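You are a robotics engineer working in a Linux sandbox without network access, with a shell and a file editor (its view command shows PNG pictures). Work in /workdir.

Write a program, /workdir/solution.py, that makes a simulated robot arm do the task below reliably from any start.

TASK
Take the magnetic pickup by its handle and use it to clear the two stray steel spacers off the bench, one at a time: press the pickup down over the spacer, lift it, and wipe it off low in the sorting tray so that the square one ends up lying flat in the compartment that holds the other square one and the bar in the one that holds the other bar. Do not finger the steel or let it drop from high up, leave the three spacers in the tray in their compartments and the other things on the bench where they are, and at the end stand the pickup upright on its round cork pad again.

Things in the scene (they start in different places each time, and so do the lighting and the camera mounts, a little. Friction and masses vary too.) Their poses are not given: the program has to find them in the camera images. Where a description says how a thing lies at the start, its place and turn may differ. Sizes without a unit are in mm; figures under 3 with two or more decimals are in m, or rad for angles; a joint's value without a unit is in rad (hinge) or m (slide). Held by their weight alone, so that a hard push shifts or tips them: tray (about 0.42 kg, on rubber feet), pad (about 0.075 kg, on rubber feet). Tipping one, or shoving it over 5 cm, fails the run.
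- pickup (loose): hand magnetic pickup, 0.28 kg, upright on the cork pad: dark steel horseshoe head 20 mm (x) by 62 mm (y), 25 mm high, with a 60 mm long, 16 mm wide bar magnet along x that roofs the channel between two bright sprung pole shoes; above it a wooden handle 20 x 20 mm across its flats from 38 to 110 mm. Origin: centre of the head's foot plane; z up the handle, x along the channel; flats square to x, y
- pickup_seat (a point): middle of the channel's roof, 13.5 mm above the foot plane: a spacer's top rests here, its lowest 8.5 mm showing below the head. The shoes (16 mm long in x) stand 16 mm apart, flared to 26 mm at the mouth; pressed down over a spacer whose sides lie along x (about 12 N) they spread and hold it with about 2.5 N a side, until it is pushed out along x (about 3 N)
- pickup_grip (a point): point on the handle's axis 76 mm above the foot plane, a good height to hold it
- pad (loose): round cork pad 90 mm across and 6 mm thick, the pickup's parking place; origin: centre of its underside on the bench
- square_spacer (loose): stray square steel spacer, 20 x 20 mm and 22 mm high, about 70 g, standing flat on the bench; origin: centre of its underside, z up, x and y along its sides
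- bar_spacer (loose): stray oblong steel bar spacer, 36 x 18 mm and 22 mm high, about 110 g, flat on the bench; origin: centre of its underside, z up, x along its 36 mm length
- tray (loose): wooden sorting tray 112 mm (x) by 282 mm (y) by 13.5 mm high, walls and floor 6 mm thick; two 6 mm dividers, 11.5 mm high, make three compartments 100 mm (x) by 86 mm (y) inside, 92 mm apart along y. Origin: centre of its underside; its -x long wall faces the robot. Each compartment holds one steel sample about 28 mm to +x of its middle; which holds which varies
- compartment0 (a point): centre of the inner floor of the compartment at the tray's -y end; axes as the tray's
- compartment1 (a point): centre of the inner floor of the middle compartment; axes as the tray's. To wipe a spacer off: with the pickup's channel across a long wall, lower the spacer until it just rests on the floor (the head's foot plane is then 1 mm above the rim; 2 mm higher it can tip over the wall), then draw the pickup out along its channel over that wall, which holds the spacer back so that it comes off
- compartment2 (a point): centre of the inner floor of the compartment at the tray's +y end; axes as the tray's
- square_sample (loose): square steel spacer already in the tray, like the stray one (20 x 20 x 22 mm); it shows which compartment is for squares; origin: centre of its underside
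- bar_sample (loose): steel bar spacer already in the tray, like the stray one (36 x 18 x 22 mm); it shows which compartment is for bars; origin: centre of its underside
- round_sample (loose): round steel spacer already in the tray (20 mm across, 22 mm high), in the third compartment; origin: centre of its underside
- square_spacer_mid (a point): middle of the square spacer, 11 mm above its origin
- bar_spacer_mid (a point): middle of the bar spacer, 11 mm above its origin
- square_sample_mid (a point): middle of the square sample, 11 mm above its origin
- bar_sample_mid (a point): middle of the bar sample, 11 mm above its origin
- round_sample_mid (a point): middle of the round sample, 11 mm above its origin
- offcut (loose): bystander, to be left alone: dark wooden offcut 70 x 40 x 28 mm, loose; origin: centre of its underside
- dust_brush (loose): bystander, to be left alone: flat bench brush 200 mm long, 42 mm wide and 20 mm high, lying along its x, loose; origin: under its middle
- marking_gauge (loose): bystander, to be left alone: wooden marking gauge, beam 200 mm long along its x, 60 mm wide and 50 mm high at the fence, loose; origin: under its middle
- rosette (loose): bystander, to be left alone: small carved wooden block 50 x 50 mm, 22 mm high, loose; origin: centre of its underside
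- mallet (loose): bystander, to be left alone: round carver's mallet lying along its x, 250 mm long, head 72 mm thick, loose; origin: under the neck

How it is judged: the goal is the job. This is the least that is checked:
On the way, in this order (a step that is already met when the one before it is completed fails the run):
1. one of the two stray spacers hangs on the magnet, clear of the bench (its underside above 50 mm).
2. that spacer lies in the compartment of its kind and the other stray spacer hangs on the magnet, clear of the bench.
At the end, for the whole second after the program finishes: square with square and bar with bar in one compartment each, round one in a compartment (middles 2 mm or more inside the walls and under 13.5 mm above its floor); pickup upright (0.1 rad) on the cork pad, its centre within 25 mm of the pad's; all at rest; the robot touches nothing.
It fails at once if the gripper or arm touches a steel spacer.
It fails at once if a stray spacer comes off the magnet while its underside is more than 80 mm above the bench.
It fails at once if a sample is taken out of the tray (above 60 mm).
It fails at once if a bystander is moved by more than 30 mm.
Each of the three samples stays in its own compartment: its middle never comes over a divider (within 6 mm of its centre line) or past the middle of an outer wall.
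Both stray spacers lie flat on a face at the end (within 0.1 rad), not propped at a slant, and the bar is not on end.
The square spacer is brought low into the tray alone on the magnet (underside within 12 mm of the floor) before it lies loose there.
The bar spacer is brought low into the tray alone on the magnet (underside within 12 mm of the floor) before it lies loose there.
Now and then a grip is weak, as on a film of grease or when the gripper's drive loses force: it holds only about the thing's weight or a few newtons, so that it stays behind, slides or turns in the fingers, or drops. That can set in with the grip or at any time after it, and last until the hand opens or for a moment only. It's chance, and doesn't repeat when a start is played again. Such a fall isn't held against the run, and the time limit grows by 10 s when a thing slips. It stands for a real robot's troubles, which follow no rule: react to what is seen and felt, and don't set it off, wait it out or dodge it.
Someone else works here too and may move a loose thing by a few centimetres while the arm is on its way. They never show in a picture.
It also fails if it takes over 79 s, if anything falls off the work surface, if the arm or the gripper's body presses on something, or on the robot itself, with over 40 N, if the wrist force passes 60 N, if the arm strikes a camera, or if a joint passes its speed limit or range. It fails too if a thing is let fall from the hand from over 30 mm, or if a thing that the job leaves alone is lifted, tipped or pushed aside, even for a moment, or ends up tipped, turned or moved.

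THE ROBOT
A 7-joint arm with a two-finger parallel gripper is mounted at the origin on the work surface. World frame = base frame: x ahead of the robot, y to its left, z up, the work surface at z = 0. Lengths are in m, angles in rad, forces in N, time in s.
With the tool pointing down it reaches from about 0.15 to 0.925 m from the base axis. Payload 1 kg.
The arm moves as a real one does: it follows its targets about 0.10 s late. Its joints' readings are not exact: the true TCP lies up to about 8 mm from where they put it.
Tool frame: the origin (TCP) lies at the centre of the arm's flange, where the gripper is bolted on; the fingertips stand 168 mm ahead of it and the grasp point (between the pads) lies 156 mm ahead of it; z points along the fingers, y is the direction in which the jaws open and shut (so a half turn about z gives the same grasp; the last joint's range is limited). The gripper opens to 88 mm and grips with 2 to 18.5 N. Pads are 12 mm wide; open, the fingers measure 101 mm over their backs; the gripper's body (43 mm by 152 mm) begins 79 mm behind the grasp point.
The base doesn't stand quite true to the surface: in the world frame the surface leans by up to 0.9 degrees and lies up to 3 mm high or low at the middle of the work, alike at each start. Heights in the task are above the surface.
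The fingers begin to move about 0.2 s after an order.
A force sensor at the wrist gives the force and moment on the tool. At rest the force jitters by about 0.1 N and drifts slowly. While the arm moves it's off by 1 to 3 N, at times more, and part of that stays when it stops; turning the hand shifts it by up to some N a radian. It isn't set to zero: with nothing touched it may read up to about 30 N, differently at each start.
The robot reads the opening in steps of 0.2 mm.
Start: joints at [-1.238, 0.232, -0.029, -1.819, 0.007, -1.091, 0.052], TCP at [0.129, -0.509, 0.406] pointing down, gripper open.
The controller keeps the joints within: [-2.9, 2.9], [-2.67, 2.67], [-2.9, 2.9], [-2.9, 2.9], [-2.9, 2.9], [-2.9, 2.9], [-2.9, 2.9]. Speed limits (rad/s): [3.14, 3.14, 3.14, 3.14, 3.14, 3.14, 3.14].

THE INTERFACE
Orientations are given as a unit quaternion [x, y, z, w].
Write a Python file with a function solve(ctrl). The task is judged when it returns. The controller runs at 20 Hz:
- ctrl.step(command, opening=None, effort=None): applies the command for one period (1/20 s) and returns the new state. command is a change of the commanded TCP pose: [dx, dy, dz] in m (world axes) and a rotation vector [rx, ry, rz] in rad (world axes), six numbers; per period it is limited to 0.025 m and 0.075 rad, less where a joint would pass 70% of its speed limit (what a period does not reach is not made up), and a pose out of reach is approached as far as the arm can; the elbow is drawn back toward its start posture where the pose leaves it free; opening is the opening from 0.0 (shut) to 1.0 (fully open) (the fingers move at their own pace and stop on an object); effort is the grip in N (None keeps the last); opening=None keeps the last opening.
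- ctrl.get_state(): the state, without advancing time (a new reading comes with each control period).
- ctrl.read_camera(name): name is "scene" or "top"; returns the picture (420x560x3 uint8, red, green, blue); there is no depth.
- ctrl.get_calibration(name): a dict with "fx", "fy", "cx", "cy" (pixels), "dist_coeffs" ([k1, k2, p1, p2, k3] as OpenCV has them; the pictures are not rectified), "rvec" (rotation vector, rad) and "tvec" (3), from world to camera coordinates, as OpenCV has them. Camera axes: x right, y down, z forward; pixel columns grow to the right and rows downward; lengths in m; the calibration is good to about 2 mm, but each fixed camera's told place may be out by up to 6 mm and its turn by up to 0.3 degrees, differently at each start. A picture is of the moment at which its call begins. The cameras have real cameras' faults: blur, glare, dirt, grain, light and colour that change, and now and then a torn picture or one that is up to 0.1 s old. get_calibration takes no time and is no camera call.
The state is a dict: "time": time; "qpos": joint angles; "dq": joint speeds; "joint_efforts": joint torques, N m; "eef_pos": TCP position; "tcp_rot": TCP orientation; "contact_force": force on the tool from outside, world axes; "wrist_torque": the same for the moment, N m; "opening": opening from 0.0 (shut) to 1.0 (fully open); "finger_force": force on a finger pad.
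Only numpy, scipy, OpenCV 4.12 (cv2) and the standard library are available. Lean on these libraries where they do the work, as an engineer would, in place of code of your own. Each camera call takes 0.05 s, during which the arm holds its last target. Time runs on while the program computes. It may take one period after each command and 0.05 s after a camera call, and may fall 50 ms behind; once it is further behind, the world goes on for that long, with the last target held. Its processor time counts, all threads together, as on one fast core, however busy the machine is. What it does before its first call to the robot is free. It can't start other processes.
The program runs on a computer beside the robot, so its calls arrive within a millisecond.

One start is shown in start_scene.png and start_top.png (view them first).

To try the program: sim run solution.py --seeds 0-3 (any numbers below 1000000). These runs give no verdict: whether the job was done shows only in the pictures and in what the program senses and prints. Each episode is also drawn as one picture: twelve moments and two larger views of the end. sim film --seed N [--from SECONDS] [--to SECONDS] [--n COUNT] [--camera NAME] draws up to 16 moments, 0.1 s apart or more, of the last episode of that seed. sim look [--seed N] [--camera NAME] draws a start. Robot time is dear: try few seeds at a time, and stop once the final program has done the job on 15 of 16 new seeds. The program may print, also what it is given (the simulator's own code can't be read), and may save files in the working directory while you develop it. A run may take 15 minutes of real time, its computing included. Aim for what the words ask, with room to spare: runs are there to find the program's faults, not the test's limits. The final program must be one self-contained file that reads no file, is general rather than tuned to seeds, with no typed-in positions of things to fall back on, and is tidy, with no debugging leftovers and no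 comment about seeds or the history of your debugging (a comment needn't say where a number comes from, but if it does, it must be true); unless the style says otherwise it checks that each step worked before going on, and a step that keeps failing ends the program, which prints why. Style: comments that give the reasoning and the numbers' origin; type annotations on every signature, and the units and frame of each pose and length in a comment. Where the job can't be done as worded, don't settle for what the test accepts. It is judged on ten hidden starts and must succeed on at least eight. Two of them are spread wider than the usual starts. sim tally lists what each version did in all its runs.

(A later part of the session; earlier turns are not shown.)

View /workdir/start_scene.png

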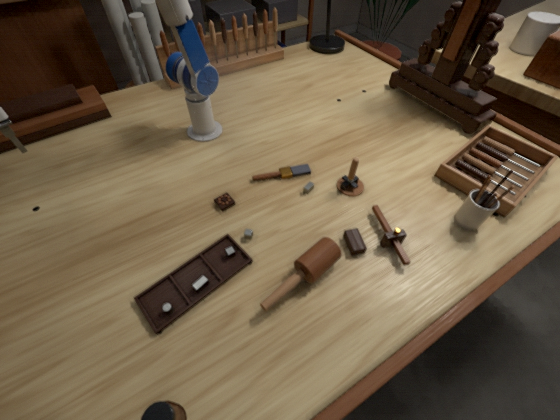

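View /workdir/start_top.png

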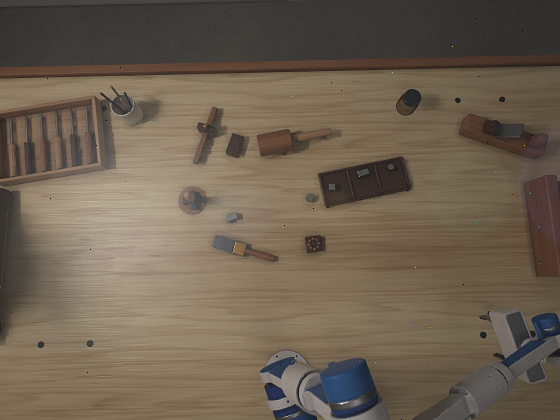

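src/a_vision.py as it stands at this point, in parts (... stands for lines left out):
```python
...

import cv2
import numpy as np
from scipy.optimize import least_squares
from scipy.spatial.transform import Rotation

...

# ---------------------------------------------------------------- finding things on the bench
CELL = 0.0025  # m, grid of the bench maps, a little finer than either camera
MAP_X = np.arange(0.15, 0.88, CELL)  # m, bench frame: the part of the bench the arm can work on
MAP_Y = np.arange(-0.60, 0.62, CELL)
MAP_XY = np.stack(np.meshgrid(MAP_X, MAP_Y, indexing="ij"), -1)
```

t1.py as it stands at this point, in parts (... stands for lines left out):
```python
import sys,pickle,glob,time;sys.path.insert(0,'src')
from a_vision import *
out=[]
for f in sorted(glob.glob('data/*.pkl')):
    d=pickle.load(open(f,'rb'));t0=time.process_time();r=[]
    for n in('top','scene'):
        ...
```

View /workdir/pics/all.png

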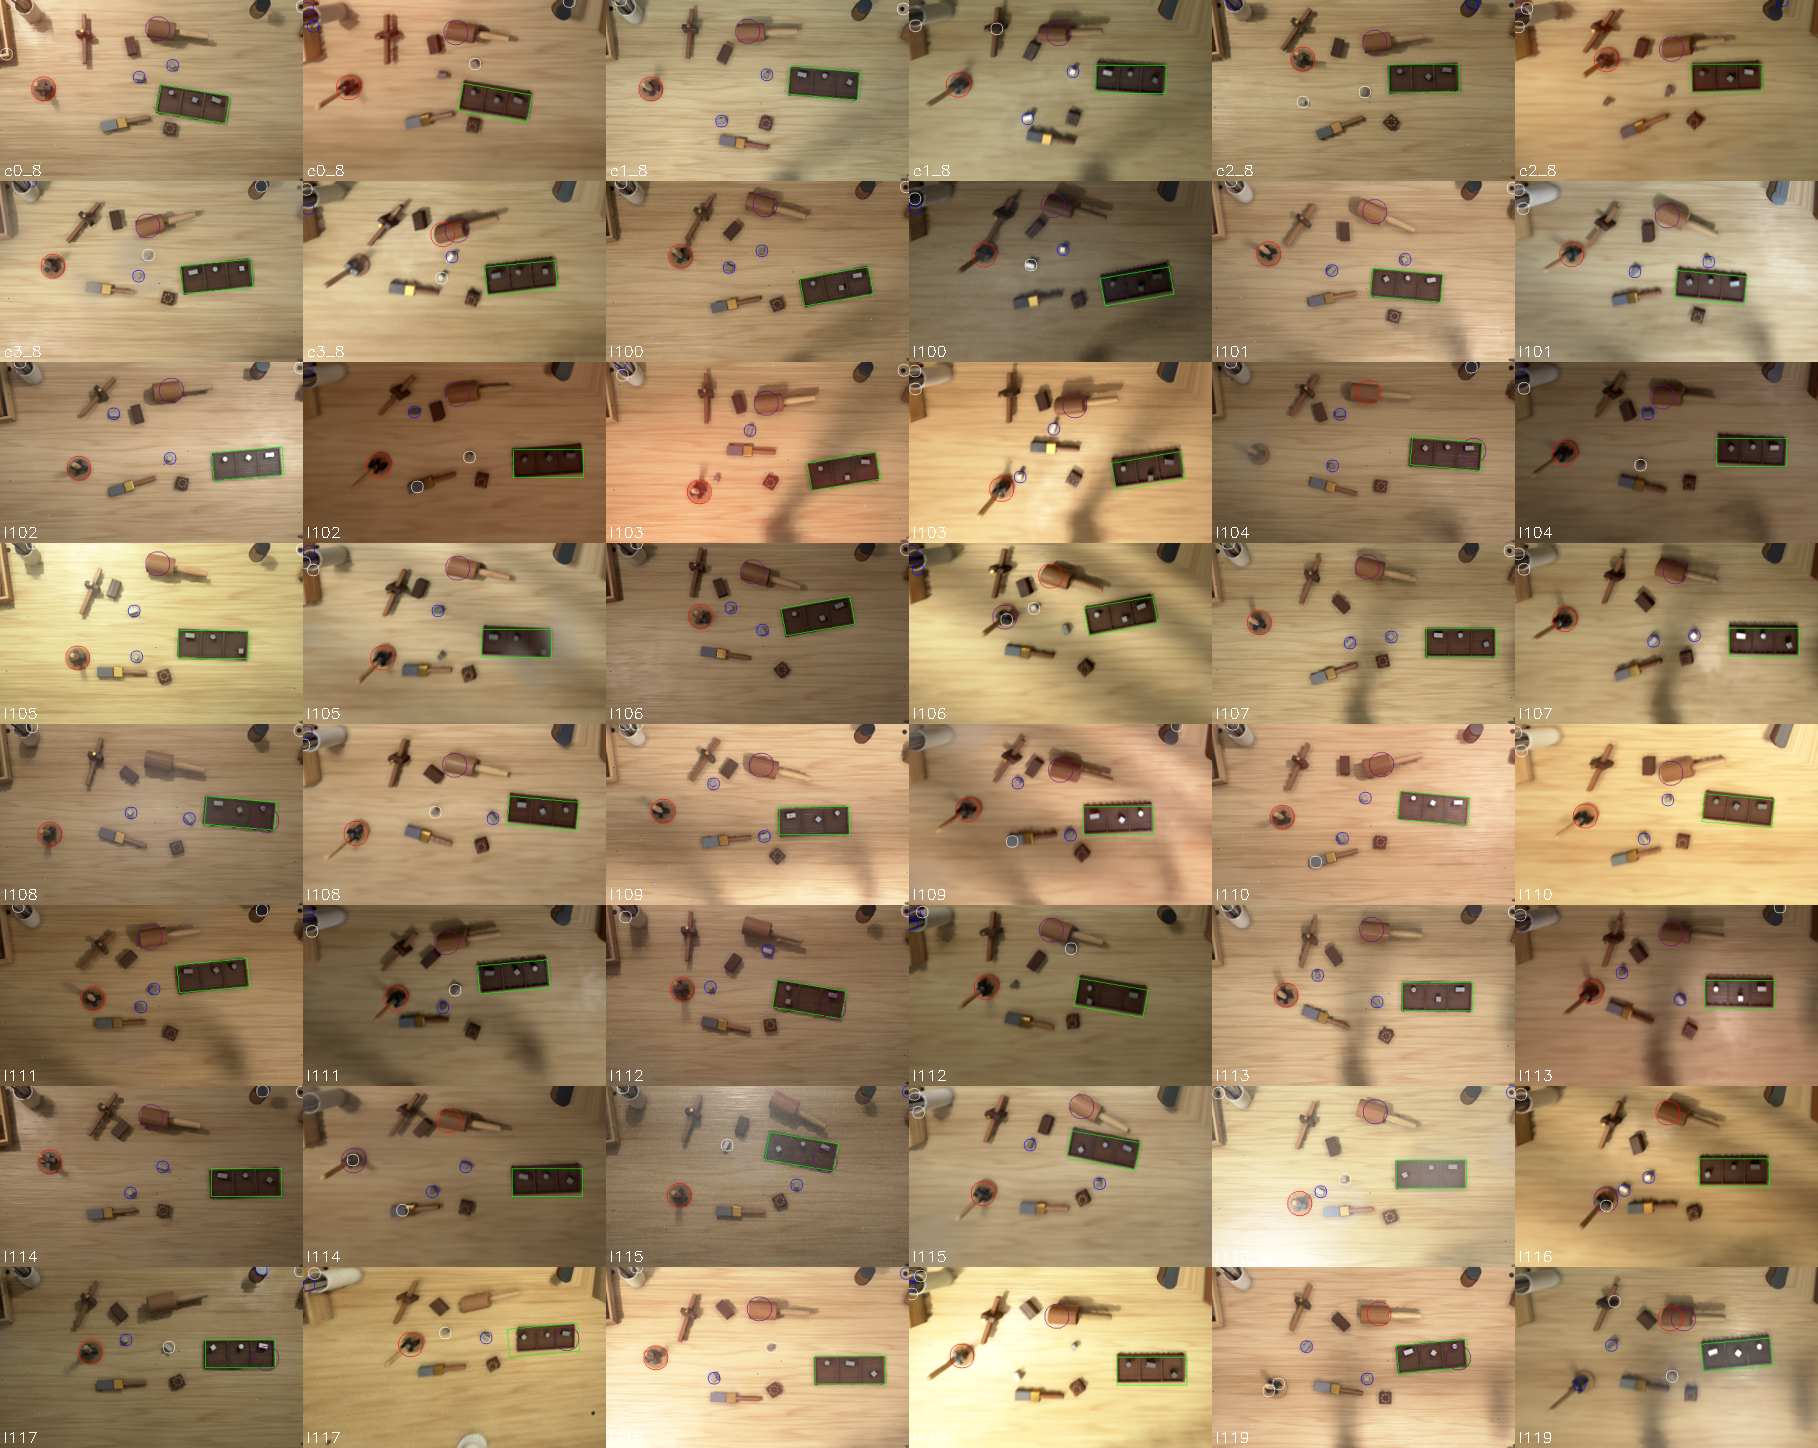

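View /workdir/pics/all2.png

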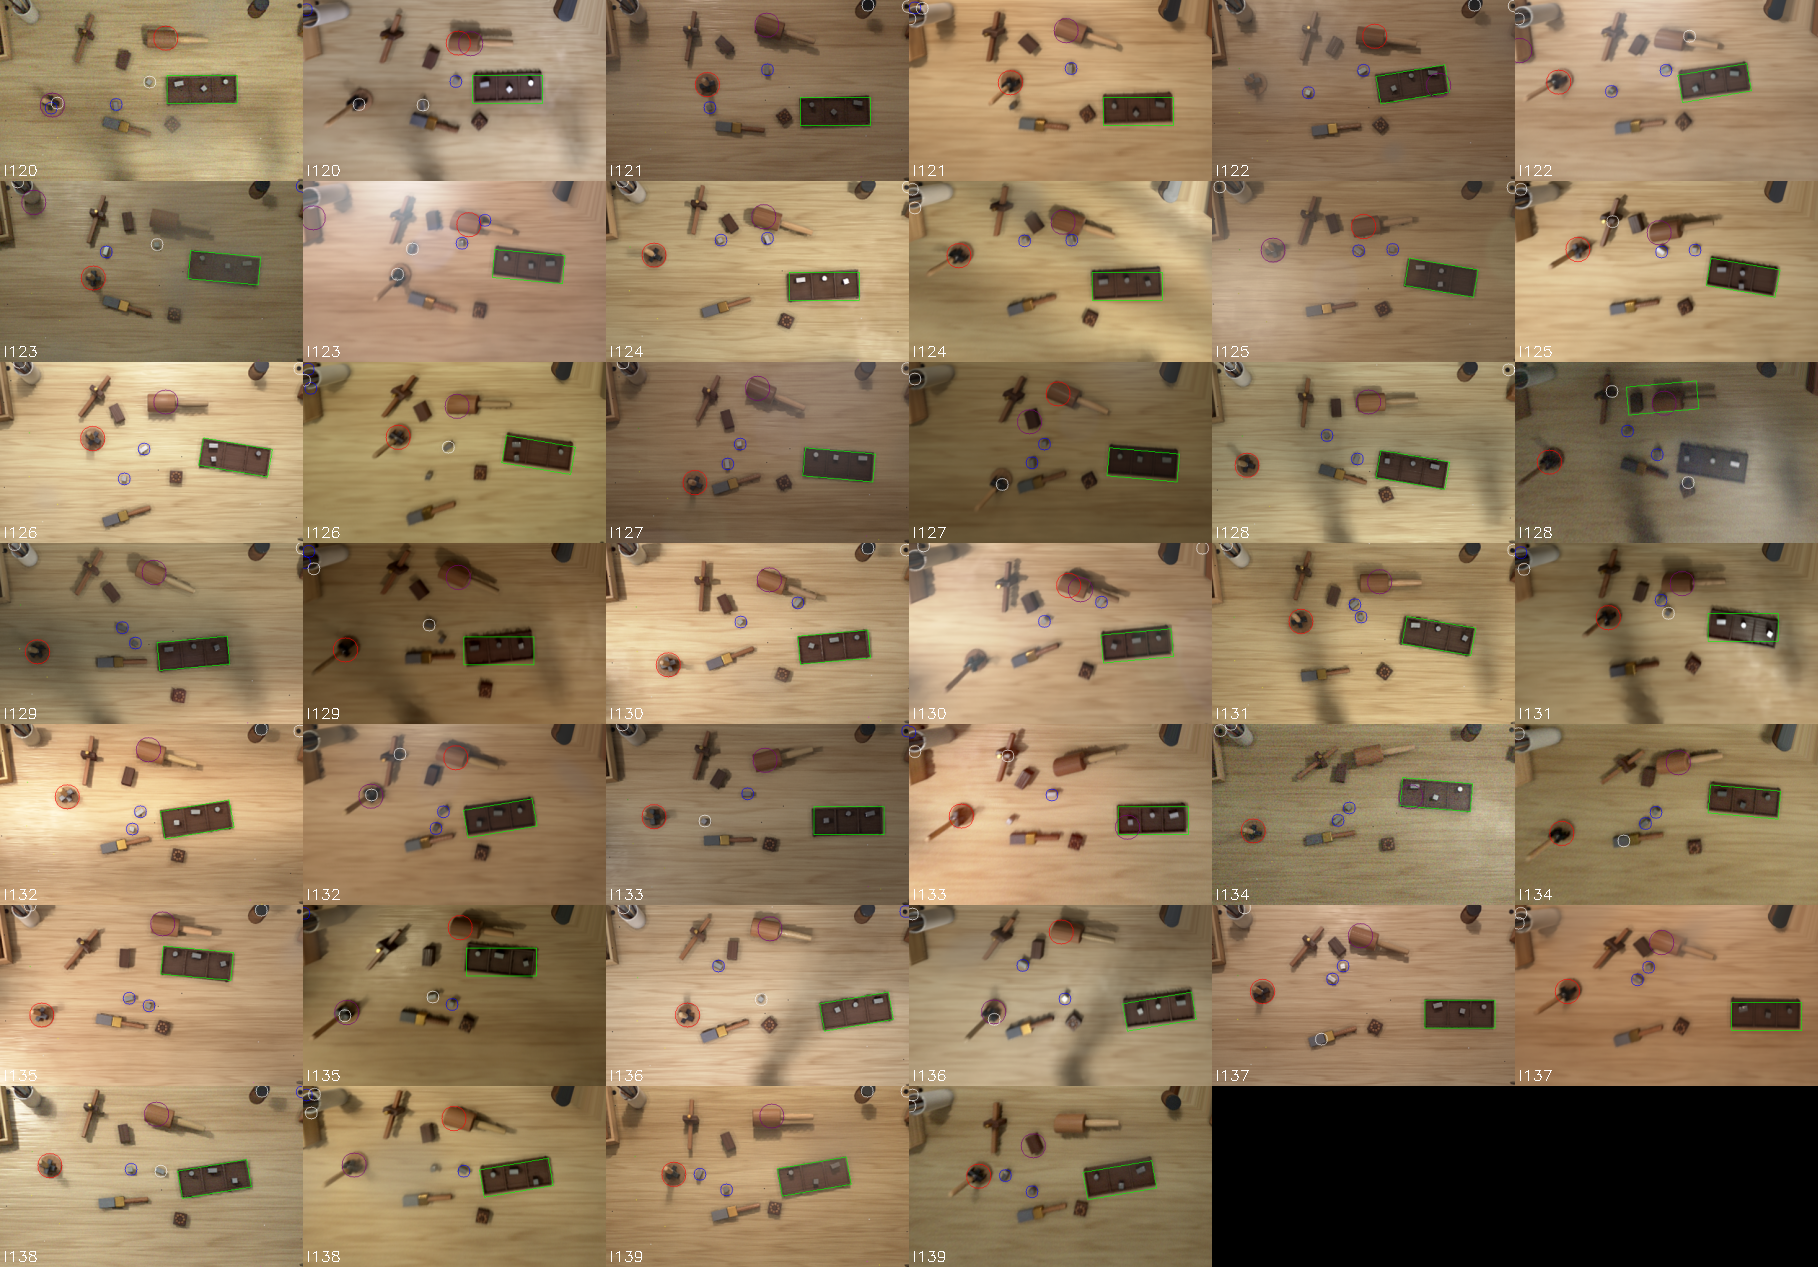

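```bash
cd /workdir; python3 - <<'E'
s=open('src/a_vision.py').read()
s=s.replace("MAP_X = np.arange(0.15, 0.88, CELL)","MAP_X = np.arange(0.17, 0.85, CELL)")
open('src/a_vision.py','w').write(s)
E
cat > src/b_world.py <<'E'


# ---------------------------------------------------------------- what is where
REACH = 0.84  # m from the base axis; things are not looked for farther out
Pictures = dict[str, Array]  # by camera name


@dataclass(eq=False)
class Thing:
    """Something that was seen. Its place is worked out anew whenever the cameras are corrected."""

    xy: Array  # m, bench frame
    height: float  # m above the bench, of the point on its axis that `sights` refer to
    yaw: float = 0.0  # rad, world
    sights: dict[str, tuple[Array, float]] = field(default_factory=dict)  # pixel and its sigma, by camera
    merit: float = 0.0  # share of the patches' variation that the fitted shape explains

    @property
    def point(self) -> Array:
        return np.r_[self.xy, self.height]


class World:
    """The cameras and the things, kept consistent with each other and with the arm's readings."""

    def __init__(self, cameras: dict[str, Camera]) -> None:
        self.cameras = cameras
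        self.things: dict[str, Thing] = {}
        self.marks: list[Thing] = []  # sightings of the hand, whose place the arm tells
        self.fix = np.zeros((len(cameras), 6))

    def adjust(self) -> None:
        """Bundle adjustment of both cameras and all things' places."""
        things = list(self.things.values())
        prior = np.array([0.005] * 3 + [0.004] * 3)  # m, rad: camera and arm errors of the task together
        seen = {name: [(k, *thing.sights[name]) for k, thing in enumerate(things + self.marks) if name in thing.sights]
                for name in self.cameras}
        points = np.array([thing.point for thing in things + self.marks])
        # The arm's error is not a rigid one, so only the newest mark is held to tightly.
        slack = np.r_[np.zeros(len(things)), [0.7] * (len(self.marks) - 1), [0.0] * bool(self.marks)]
        split = self.fix.size

        def residuals(x: Array) -> Array:
            fixes = x[:split].reshape(-1, 6)
            points[:len(things), :2] = x[split:].reshape(-1, 2)
            parts = [(fixes / prior).ravel()]
            for (name, camera), fix in zip(self.cameras.items(), fixes):
                camera.correct(fix)
                if seen[name]:
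                    index, pixels, sigmas = map(np.array, zip(*seen[name]))
                    error = (camera.project(points[index]) - pixels) / np.hypot(sigmas, slack[index])[:, None]
                    parts.append(error.ravel())
            return np.concatenate(parts)

        start = np.r_[self.fix.ravel(), points[:len(things), :2].ravel()]
        best = least_squares(residuals, start, loss="soft_l1", f_scale=2.0, x_scale=1e-3, ftol=1e-4, max_nfev=15).x
        residuals(best)
        self.fix = best[:split].reshape(-1, 6)
        for thing, point in zip(things, points):
            thing.xy = point[:2].copy()

    def patches(self, pictures: Pictures, bodies: Sequence[Body], margin: float, **options: Any) -> dict[str, Patch]:
        """Patches round `bodies`, `margin` (px) wide, in those of `pictures` in which they are in view."""
        made = {name: Patch(self.cameras[name], picture, bodies, margin, **options) for name, picture in pictures.items()}
        return {name: patch for name, patch in made.items() if patch.usable} or made

    def sighted(self, patches: dict[str, Patch], result: Fit, xy: Array, height: float, yaw: float) -> Thing:
        """The thing that `result` found by shifting a drawing at `xy`, `height` (m, bench frame)."""
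        point, sights, places = np.r_[xy, height], {}, []
        for name, shift, spread in zip(patches, result.shifts, result.spreads):
            camera = self.cameras[name]
            sights[name] = camera.project(point) + shift, float(np.hypot(0.12, 1.5 * spread))
            places.append(camera.locate(sights[name][0], point)[:2])
        place = np.average(places, 0, [sigma ** -2 for _, sigma in sights.values()])
        merit = 1 - result.cost / sum(patch.blank_cost() for patch in patches.values())
        return Thing(place, height, yaw, sights, merit)

    def measure(self, patches: dict[str, Patch], build: Callable[[float], Sequence[Body]], xy: Array, height: float,
                yaws: Sequence[float], step: float, keep: int = 1) -> Thing:
        """Fit `build(yaw)`, which stands at `xy` (m), from the `keep` most promising of `yaws` (rad)."""
        views = list(patches.values())

        def turned(params: Array) -> Sequence[Body]:
            return build(params[0])

        trials = sorted((fit(views, turned, [yaw], [step], rounds=3) for yaw in yaws), key=lambda trial: trial.cost)
        result = min((fit(views, turned, trial.params, [step], trial.shifts) for trial in trials[:keep]),
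                     key=lambda trial: trial.cost)
        return self.sighted(patches, result, xy, height, float(result.params[0]))

    def measure_steel(self, pictures: Pictures, xy: Array, base: float, kinds: Sequence[str],
                      hidden: Sequence[Body] = (), yaw: float | None = None) -> dict[str, Thing]:
        """Fit each of `kinds` of spacer near `xy`, standing `base` above the bench (m, bench frame)."""
        room = [Prism(disc(0.036 if "bar" in kinds else 0.026), 0, SPACER_H, "steel")]
        patches = self.patches(pictures, [upright(room, xy, base, 0)], 3.0, hidden=hidden, fine=8)
        starts = {"square": [0, 30, 60], "bar": [0, 45, 90, 135], "round": [0]}
        return {kind: self.measure(patches, lambda turn: [upright(STEEL[kind], xy, base, turn)], xy, base + 0.018,
                                   np.radians(starts[kind]) if yaw is None else [yaw], 0.1) for kind in kinds}

    def measure_tray(self, pictures: Pictures, xy: Array, yaw: float, hidden: Sequence[Body] = ()) -> Thing:
        """Fit the tray from a rough `xy` (m, bench frame) and `yaw` (rad)."""
        patches = self.patches(pictures, [upright(TRAY, xy, 0, yaw)], 5.0, hidden=hidden, fine=3)
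        result = fit(list(patches.values()), lambda p: [upright(TRAY, xy, 0, p[0])], [yaw], [0.015], rounds=8)
        return self.sighted(patches, result, xy, 0.010, float(result.params[0]))

    def measure_blur(self, pictures: Pictures) -> None:
        """Set each camera's blur to the one that suits the tray's edges best."""
        tray = self.things["tray"]
        for name, picture in pictures.items():
            camera, body = self.cameras[name], upright(TRAY, tray.xy, 0, tray.yaw)
            patch = Patch(camera, picture, [body], 4.0, fine=3)
            shift = [tray.sights[name][0] - camera.project(tray.point)]
            costs = {}
            for camera.blur in (0.45, 0.65, 0.9, 1.2, 1.6):
                costs[camera.blur] = fit([patch], lambda _: [body], shifts=shift, rounds=1).cost
            camera.blur = min(costs, key=costs.get)

    def find_tray(self, pictures: Pictures) -> None:
        """Find the tray anywhere on the bench."""
        dark = sum(tint_maps(self.cameras[name], picture, FLOOR)[0] for name, picture in pictures.items())
        self.things["tray"] = self.measure_tray(pictures, *spot_tray(dark / len(pictures)))
        self.adjust()

    def find_samples(self, pictures: Pictures) -> None:
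        """Find the three bright tops in the tray and tell which is which."""
        tray, score = self.things["tray"], 0
        inside = (np.abs((MAP_XY - tray.xy) @ rot2(tray.yaw)) < [0.044, 0.129]).all(-1)
        for name, picture in pictures.items():
            shade = np.log(rectify(self.cameras[name], picture, FLOOR + SPACER_H)[..., 1:].mean(2) + 8)
            spots = cv2.GaussianBlur(shade, (0, 0), 0.004 / CELL) - np.median(ring_means(shade, 0.024, 0.003), 0)
            score = score + spots / spots[inside].max()
        fits = [self.measure_steel(pictures, xy, FLOOR, list(STEEL)) for xy in peaks(score * inside, 3, 0.026)]
        merits = np.array([[found[kind].merit for kind in STEEL] for found in fits])
        for k, column in zip(*linear_sum_assignment(merits, maximize=True)):
            kind = list(STEEL)[column]
            self.things[kind + " sample"] = fits[k][kind]
        self.dbg_samples = merits
        self.adjust()

    def measure_pickup(self, pictures: Pictures, xy: Array, yaws: Sequence[float], hidden: Sequence[Body] = (), keep: int = 1) -> Thing:
        """Fit the pickup, standing in the middle of its pad, near `xy` (m) from the `yaws` (rad)."""
        def build(yaw: float) -> list[Body]:
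            return [upright(PAD, xy, 0, 0), upright(PICKUP, xy, PAD_H, yaw)]

        patches = self.patches(pictures, build(0), 4.0, hidden=hidden, fine=4)
        return self.measure(patches, build, xy, 0.025, yaws, 0.06, keep)

    def find_pickup(self, pictures: Pictures) -> None:
        """Find the pickup on its pad anywhere on the bench."""
        score = 0
        for name, picture in pictures.items():
            tints = tint_maps(self.cameras[name], picture, PAD_H)
            # The mallet's head is as red as the cork, but has no dark grey cross in its middle.
            cross = tints[2] - tints[1] + 0.3 * tints[0]
            cross = cv2.GaussianBlur(cross, (0, 0), 0.012 / CELL) - np.median(ring_means(cross, 0.04, 0.004), 0)
            score = score + cv2.dilate(pad_score(tints) + np.clip(cross, -0.2, 0.2), np.ones((3, 3)))
        score = cv2.GaussianBlur(score, (0, 0), 1.5) * self.open_bench(0.04)
        places = peaks(score, 2, 0.08)
        trials = [self.measure_pickup(pictures, xy, [0.0]) for xy in places]
        self.dbg_pad = [round(t.merit, 2) for t in trials], [round(float(score[tuple(np.round((p - MAP_XY[0, 0]) / CELL).astype(int))]), 2) for p in places]
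        xy = trials[0].xy
        cross = self.measure_pickup(pictures, xy, np.radians([0, 30, 60]))
        # The arms of the cross differ only by 4 mm of width and the gap under the magnet.
        pair = [self.measure_pickup(pictures, cross.xy, [cross.yaw + turn]) for turn in (0, np.pi / 2)]
        self.dbg_pair = abs(pair[0].merit - pair[1].merit)
        self.things["pickup"] = max(pair, key=lambda thing: thing.merit)
        self.adjust()

    def open_bench(self, margin: float) -> Array:
        """Map of the cells within reach that lie more than `margin` (m) outside the tray."""
        tray = self.things["tray"]
        outside = (np.abs((MAP_XY - tray.xy) @ rot2(tray.yaw)) - [0.056, 0.141]).max(-1) > margin
        return outside & (np.linalg.norm(MAP_XY, axis=-1) < REACH)

    def find_strays(self, pictures: Pictures, kinds: Sequence[str]) -> None:
        """Find the stray spacers of `kinds` anywhere on the bench."""
        score = sum(cv2.dilate(steel_score(tint_maps(self.cameras[name], picture, 0.018)), np.ones((2, 2)))
                    for name, picture in pictures.items()) / len(pictures)
        score *= self.open_bench(0.008) & (np.linalg.norm(MAP_XY - self.things["pickup"].xy, axis=-1) > 0.052)
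        places = peaks(score, 3, 0.035)
        self.dbg_st = [round(float(score[tuple(np.round((p - MAP_XY[0, 0]) / CELL).astype(int))]), 2) for p in places]
        fits = [self.measure_steel(pictures, xy, 0, kinds) for xy in places[:2]]
        merits = np.array([[found[kind].merit for kind in kinds] for found in fits])
        self.dbg_stm = merits
        for k, column in zip(*linear_sum_assignment(merits, maximize=True)):
            self.things[kinds[column]] = fits[k][kinds[column]]
        self.adjust()
E
sed -i 's/from scipy.optimize import least_squares/from scipy.optimize import least_squares, linear_sum_assignment/' src/a_vision.py
cat > t2.py <<'E'
import sys,pickle,glob,time,os
os.environ['OPENBLAS_NUM_THREADS']='1'
open('lib.py','w').write(open('src/a_vision.py').read()+open('src/b_world.py').read())
from lib import *
from multiprocessing import Pool
def overlay(cam,im,bodies,th,n,r=16,z=5):
    uv=th.sights[n][0];sh=uv-cam.project(th.point);x,y=np.round(uv).astype(int)-r
    c=im[y:y+2*r,x:x+2*r];c=(c-c.min())/(c.max()-c.min())*255
    I=cv2.resize(c.astype(np.uint8),(150,150),interpolation=cv2.INTER_CUBIC);z=150/2/r
    for shape,R,o in bodies:
        for p in shape:
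            if p.paint in('ferrule',):continue
            q=(cam.project(p.corners@R.T+o)+sh-[x,y]+.5)*z-.5
            cv2.polylines(I,[np.round(q[len(q)//2:]*16).astype(np.int32)],True,(0,255,0),1,cv2.LINE_AA,4)
    return I
def run(f):
    d=pickle.load(open(f,'rb'));T=[time.process_time()]
    W=World({n:Camera(d['cal'][n]) for n in('top','scene')});P={n:np.mean(d['img'][n],0).astype(np.float32) for n in W.cameras}
    for fn in(W.find_tray,W.measure_blur,W.find_samples,W.find_pickup,lambda P:W.find_strays(P,['square','bar'])):
        fn(P);T.append(time.process_time())
    res={k:np.linalg.norm(np.subtract(*[W.cameras[n].locate(t.sights[n][0],t.point) for n in P]))*1e3 for k,t in W.things.items()}
    m=W.dbg_samples;from itertools import permutations
    sc=sorted(sum(m[i,p[i]] for i in range(3)) for p in permutations(range(3)))
    s=W.dbg_stm
    txt=f"{f[5:9]} t{T[-1]-T[0]:.1f} blur{[c.blur for c in W.cameras.values()]} smp{sc[-1]-sc[-2]:.3f} pad{W.dbg_pad} pair{W.dbg_pair:.3f} yaw{np.degrees(wrap(W.things['pickup'].yaw,np.pi)):.0f} st{W.dbg_st} {abs(s[0,0]+s[1,1]-s[0,1]-s[1,0]):.2f} res "+' '.join(f'{res[k]:.1f}' for k in sorted(res))
    ims=[]
    for k in('pickup','square','bar'):
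        t=W.things[k]
        for n in P:
            b=[upright(PAD,t.xy,0,0),upright(PICKUP,t.xy,PAD_H,t.yaw)] if k=='pickup' else [upright(STEEL[k],t.xy,0,t.yaw)]
            ims.append(overlay(W.cameras[n],P[n],b,t,n,20 if k=='pickup' else 10))
    I=np.hstack(ims);cv2.putText(I,f[5:9],(3,14),0,.5,(255,255,255))
    return txt,I,(W,P),np.diff(T)
if __name__=='__main__':
    R=Pool(4).map(run,sorted(glob.glob('data/*.pkl')))
    print(sorted(R[0][2][0].things))
    for r in R:print(r[0])
    print(np.mean([r[3] for r in R],0))
    o=[r[1] for r in R]
    for k in(0,1):cv2.imwrite(f'pics/all{k}.png',np.vstack([np.hstack(o[i:i+2]) for i in range(22*k,22*k+22,2)])[...,::-1])
    pickle.dump([r[2] for r in R],open('exp/W.pkl','wb'))
E
python3 t2.py
```

View /workdir/pics/all0.png

View /workdir/pics/all1.png

```text
['bar', 'bar sample', 'pickup', 'round sample', 'square', 'square sample', 'tray']
c0_8 t1.7 blur[0.65, 0.9] smp0.176 pad([0.75, 0.23], [1.3, 0.42]) pair0.011 yaw5 st[0.33, 0.31, 0.14] 0.61 res 0.9 0.4 0.2 0.5 0.3 1.0 0.7
c1_8 t1.9 blur[0.9, 1.6] smp0.148 pad([0.72, 0.43], [1.44, 0.48]) pair0.026 yaw4 st[0.3, 0.26, 0.11] 0.49 res 1.8 0.5 1.4 0.8 0.8 1.1 2.6
c2_8 t1.8 blur[0.65, 1.2] smp0.166 pad([0.73, 0.4], [1.02, 0.51]) pair0.041 yaw-29 st[0.21, 0.16, 0.15] 0.08 res 0.6 0.6 0.9 0.6 4.4 0.7 0.6
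c3_8 t1.9 blur[0.65, 0.65] smp0.251 pad([0.59, 0.39], [1.2, 0.43]) pair0.031 yaw-40 st[0.25, 0.24, 0.08] 0.51 res 1.1 0.3 0.9 0.1 0.8 0.6 0.6
l100 t1.9 blur[0.65, 1.6] smp0.072 pad([0.6, 0.27], [0.92, 0.44]) pair0.032 yaw-14 st[0.29, 0.26, 0.14] 0.48 res 0.2 0.2 1.0 0.9 0.7 1.2 2.4
l101 t1.7 blur[0.65, 0.9] smp0.244 pad([0.7, 0.41], [1.08, 0.46]) pair0.055 yaw17 st[0.31, 0.3, 0.14] 0.64 res 1.3 0.3 0.3 0.4 1.0 0.5 0.8
l102 t1.7 blur[1.2, 0.65] smp0.207 pad([0.76, 0.41], [1.07, 0.45]) pair0.031 yaw-11 st[0.34, 0.3, 0.21] 0.52 res 1.2 0.8 0.3 1.4 2.3 0.8 2.1
l103 t2.0 blur[0.9, 0.65] smp0.202 pad([0.67, 0.35], [1.15, 0.56]) pair0.022 yaw20 st[0.34, 0.24, 0.12] 0.36 res 0.2 0.5 1.9 0.7 3.5 0.8 2.1
l104 t1.9 blur[0.9, 1.2] smp0.202 pad([0.69, 0.39], [0.91, 0.41]) pair0.022 yaw4 st[0.38, 0.31, 0.19] 0.43 res 2.1 0.7 2.0 0.6 2.3 2.1 4.7
l105 t1.7 blur[0.9, 1.6] smp0.070 pad([0.74, 0.48], [1.42, 0.44]) pair0.029 yaw18 st[0.29, 0.27, 0.11] 0.44 res 1.0 0.8 0.4 0.9 0.4 0.4 2.0
l106 t1.9 blur[0.65, 0.9] smp0.235 pad([0.59, 0.44], [1.08, 0.42]) pair0.023 yaw-36 st[0.38, 0.32, 0.15] 0.67 res 0.2 0.4 0.3 0.2 0.4 0.9 1.3
l107 t1.9 blur[0.9, 0.9] smp0.214 pad([0.69, 0.38], [1.16, 0.47]) pair0.025 yaw-24 st[0.36, 0.35, 0.16] 0.57 res 1.3 0.2 0.9 0.3 1.6 0.6 2.2
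l108 t1.8 blur[1.6, 0.65] smp0.199 pad([0.6, 0.28], [0.95, 0.44]) pair0.035 yaw56 st[0.29, 0.26, 0.1] 0.48 res 0.7 0.7 1.1 1.2 2.4 0.2 3.1
l109 t1.8 blur[0.9, 1.2] smp0.153 pad([0.74, 0.38], [1.1, 0.48]) pair0.027 yaw2 st[0.43, 0.37, 0.17] 0.49 res 2.0 1.0 1.4 0.6 1.4 0.7 2.1
l110 t1.8 blur[1.2, 0.9] smp0.235 pad([0.74, 0.36], [1.28, 0.47]) pair0.035 yaw-19 st[0.38, 0.27, 0.13] 0.49 res 2.1 0.6 0.2 1.0 1.5 0.4 2.1
l111 t1.8 blur[0.9, 1.6] smp0.116 pad([0.72, 0.48], [1.51, 0.54]) pair0.027 yaw17 st[0.34, 0.33, 0.15] 0.29 res 1.9 0.8 0.3 0.4 0.4 0.5 1.8
l112 t1.3 blur[0.65, 0.9] smp0.161 pad([0.7, 0.39], [1.33, 0.48]) pair0.035 yaw-66 st[0.31, 0.27, 0.13] 0.47 res 1.1 0.9 1.3 0.6 1.5 0.8 0.1
l113 t1.8 blur[0.9, 1.6] smp0.130 pad([0.72, 0.47], [0.99, 0.51]) pair0.018 yaw9 st[0.32, 0.31, 0.16] 0.42 res 0.5 1.3 0.5 0.3 0.2 0.7 3.3
l114 t2.0 blur[0.65, 0.65] smp0.273 pad([0.64, 0.43], [1.01, 0.44]) pair0.035 yaw1 st[0.3, 0.29, 0.14] 0.61 res 1.1 0.6 0.6 0.6 0.5 0.6 0.7
l115 t1.8 blur[1.6, 1.2] smp0.132 pad([0.68, 0.45], [1.01, 0.42]) pair0.040 yaw-30 st[0.29, 0.26, 0.1] 0.37 res 1.3 2.1 0.8 0.7 1.0 0.3 0.7
l116 t1.8 blur[0.65, 1.2] smp0.172 pad([0.65, 0.53], [0.96, 0.55]) pair0.042 yaw-26 st[0.33, 0.3, 0.11] 0.65 res 0.3 1.4 0.8 0.4 0.9 0.3 0.7
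l117 t2.3 blur[1.6, 1.6] smp0.060 pad([0.38, 0.25], [0.56, 0.36]) pair0.003 yaw13 st[0.21, 0.19, 0.18] 0.12 res 4.8 7.3 1.3 9.4 2.4 1.4 1.6
l118 t1.7 blur[0.45, 1.2] smp0.224 pad([0.75, 0.54], [1.16, 0.55]) pair0.029 yaw25 st[0.21, 0.17, 0.13] 0.36 res 0.5 0.6 0.4 0.4 1.8 0.8 1.2
l119 t1.9 blur[0.65, 1.6] smp0.167 pad([0.45, 0.56], [0.58, 0.42]) pair0.041 yaw31 st[0.32, 0.3, 0.14] 0.56 res 1.7 0.1 1.6 0.5 0.5 0.5 0.6
l120 t2.1 blur[0.9, 1.2] smp0.088 pad([0.57, 0.26], [0.83, 0.43]) pair0.034 yaw-3 st[0.34, 0.33, 0.14] 0.45 res 2.3 1.9 1.4 0.6 1.9 0.5 1.6
l121 t1.8 blur[0.9, 0.9] smp0.168 pad([0.68, 0.4], [1.36, 0.47]) pair0.039 yaw14 st[0.29, 0.24, 0.12] 0.36 res 0.6 0.8 0.3 0.1 1.1 1.3 1.2
l122 t2.0 blur[0.9, 1.2] smp0.157 pad([0.66, 0.43], [0.71, 0.48]) pair0.050 yaw9 st[0.31, 0.29, 0.13] 0.47 res 0.2 0.9 1.3 0.1 2.0 0.7 2.2
l123 t2.0 blur[1.2, 1.2] smp0.098 pad([0.6, 0.28], [0.75, 0.41]) pair0.055 yaw89 st[0.26, 0.25, 0.13] 0.36 res 1.0 0.6 0.6 1.2 1.7 0.7 1.1
l124 t1.7 blur[0.9, 1.2] smp0.144 pad([0.79, 0.45], [1.34, 0.41]) pair0.052 yaw-28 st[0.31, 0.31, 0.16] 0.47 res 2.0 0.7 0.5 0.5 0.5 0.6 0.8
l125 t2.0 blur[0.9, 0.9] smp0.165 pad([0.7, 0.44], [0.84, 0.54]) pair0.033 yaw20 st[0.34, 0.34, 0.13] 0.69 res 0.6 0.1 0.3 0.7 0.9 0.6 0.7
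l126 t2.1 blur[0.9, 1.2] smp0.196 pad([0.73, 0.42], [1.34, 0.47]) pair0.030 yaw-31 st[0.25, 0.25, 0.12] 0.42 res 0.9 1.6 0.7 0.1 2.3 0.7 1.0
l127 t1.7 blur[1.6, 0.65] smp0.189 pad([0.65, 0.53], [0.93, 0.49]) pair0.045 yaw-27 st[0.38, 0.34, 0.15] 0.48 res 1.8 0.1 1.3 1.4 0.8 1.1 1.8
l128 t1.8 blur[0.9, 1.6] smp0.087 pad([0.7, 0.38], [1.31, 0.53]) pair0.016 yaw-11 st[0.27, 0.25, 0.14] 0.33 res 3.7 0.5 1.5 0.8 1.6 0.7 2.1
l129 t2.1 blur[1.6, 1.2] smp0.076 pad([0.67, 0.45], [1.24, 0.53]) pair0.015 yaw38 st[0.35, 0.31, 0.16] 0.34 res 1.9 2.0 1.2 2.3 1.2 0.9 3.8
l130 t2.0 blur[0.45, 1.6] smp0.150 pad([0.66, 0.64], [1.01, 0.44]) pair0.026 yaw23 st[0.35, 0.28, 0.13] 0.41 res 0.3 0.8 0.3 0.2 0.2 1.1 0.9
l131 t1.9 blur[0.9, 1.6] smp0.117 pad([0.73, 0.46], [1.35, 0.45]) pair0.021 yaw14 st[0.4, 0.34, 0.17] 0.40 res 2.6 1.9 2.7 0.5 1.1 0.6 9.6
l132 t1.8 blur[0.65, 0.9] smp0.238 pad([0.55, 0.3], [1.01, 0.44]) pair0.052 yaw39 st[0.34, 0.28, 0.15] 0.62 res 0.9 0.3 0.9 0.2 1.0 0.9 0.3
l133 t2.0 blur[0.65, 1.2] smp0.194 pad([0.7, 0.32], [1.07, 0.56]) pair0.032 yaw-85 st[0.33, 0.28, 0.16] 0.57 res 0.3 0.3 1.0 0.1 1.3 1.0 1.3
l134 t2.0 blur[1.6, 0.9] smp0.094 pad([0.51, 0.31], [0.95, 0.42]) pair0.033 yaw-14 st[0.33, 0.31, 0.17] 0.22 res 2.1 9.1 1.2 8.2 6.8 1.4 5.8
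l135 t1.8 blur[0.45, 1.2] smp0.233 pad([0.63, 0.4], [1.01, 0.54]) pair0.028 yaw-27 st[0.39, 0.38, 0.15] 0.70 res 0.0 0.4 0.2 0.5 0.5 0.4 0.9
l136 t1.9 blur[0.65, 0.9] smp0.260 pad([0.67, 0.37], [1.08, 0.45]) pair0.031 yaw-29 st[0.3, 0.25, 0.12] 0.62 res 0.2 0.4 0.2 0.6 0.6 1.1 1.5
l137 t1.8 blur[0.9, 0.9] smp0.212 pad([0.75, 0.4], [1.28, 0.43]) pair0.040 yaw24 st[0.31, 0.3, 0.12] 0.66 res 1.9 0.9 1.0 1.2 0.3 0.8 1.7
l138 t1.8 blur[0.9, 0.9] smp0.143 pad([0.65, 0.52], [1.14, 0.49]) pair0.038 yaw-20 st[0.31, 0.25, 0.1] 0.48 res 0.9 0.4 0.4 0.3 1.2 0.6 0.6
l139 t2.0 blur[1.6, 1.6] smp0.074 pad([0.65, 0.26], [1.15, 0.4]) pair0.023 yaw-28 st[0.3, 0.29, 0.1] 0.25 res 1.8 0.6 1.4 1.9 2.3 1.2 0.9
[0.30506081 0.08353122 0.50661939 0.66908766 0.30574513]
```

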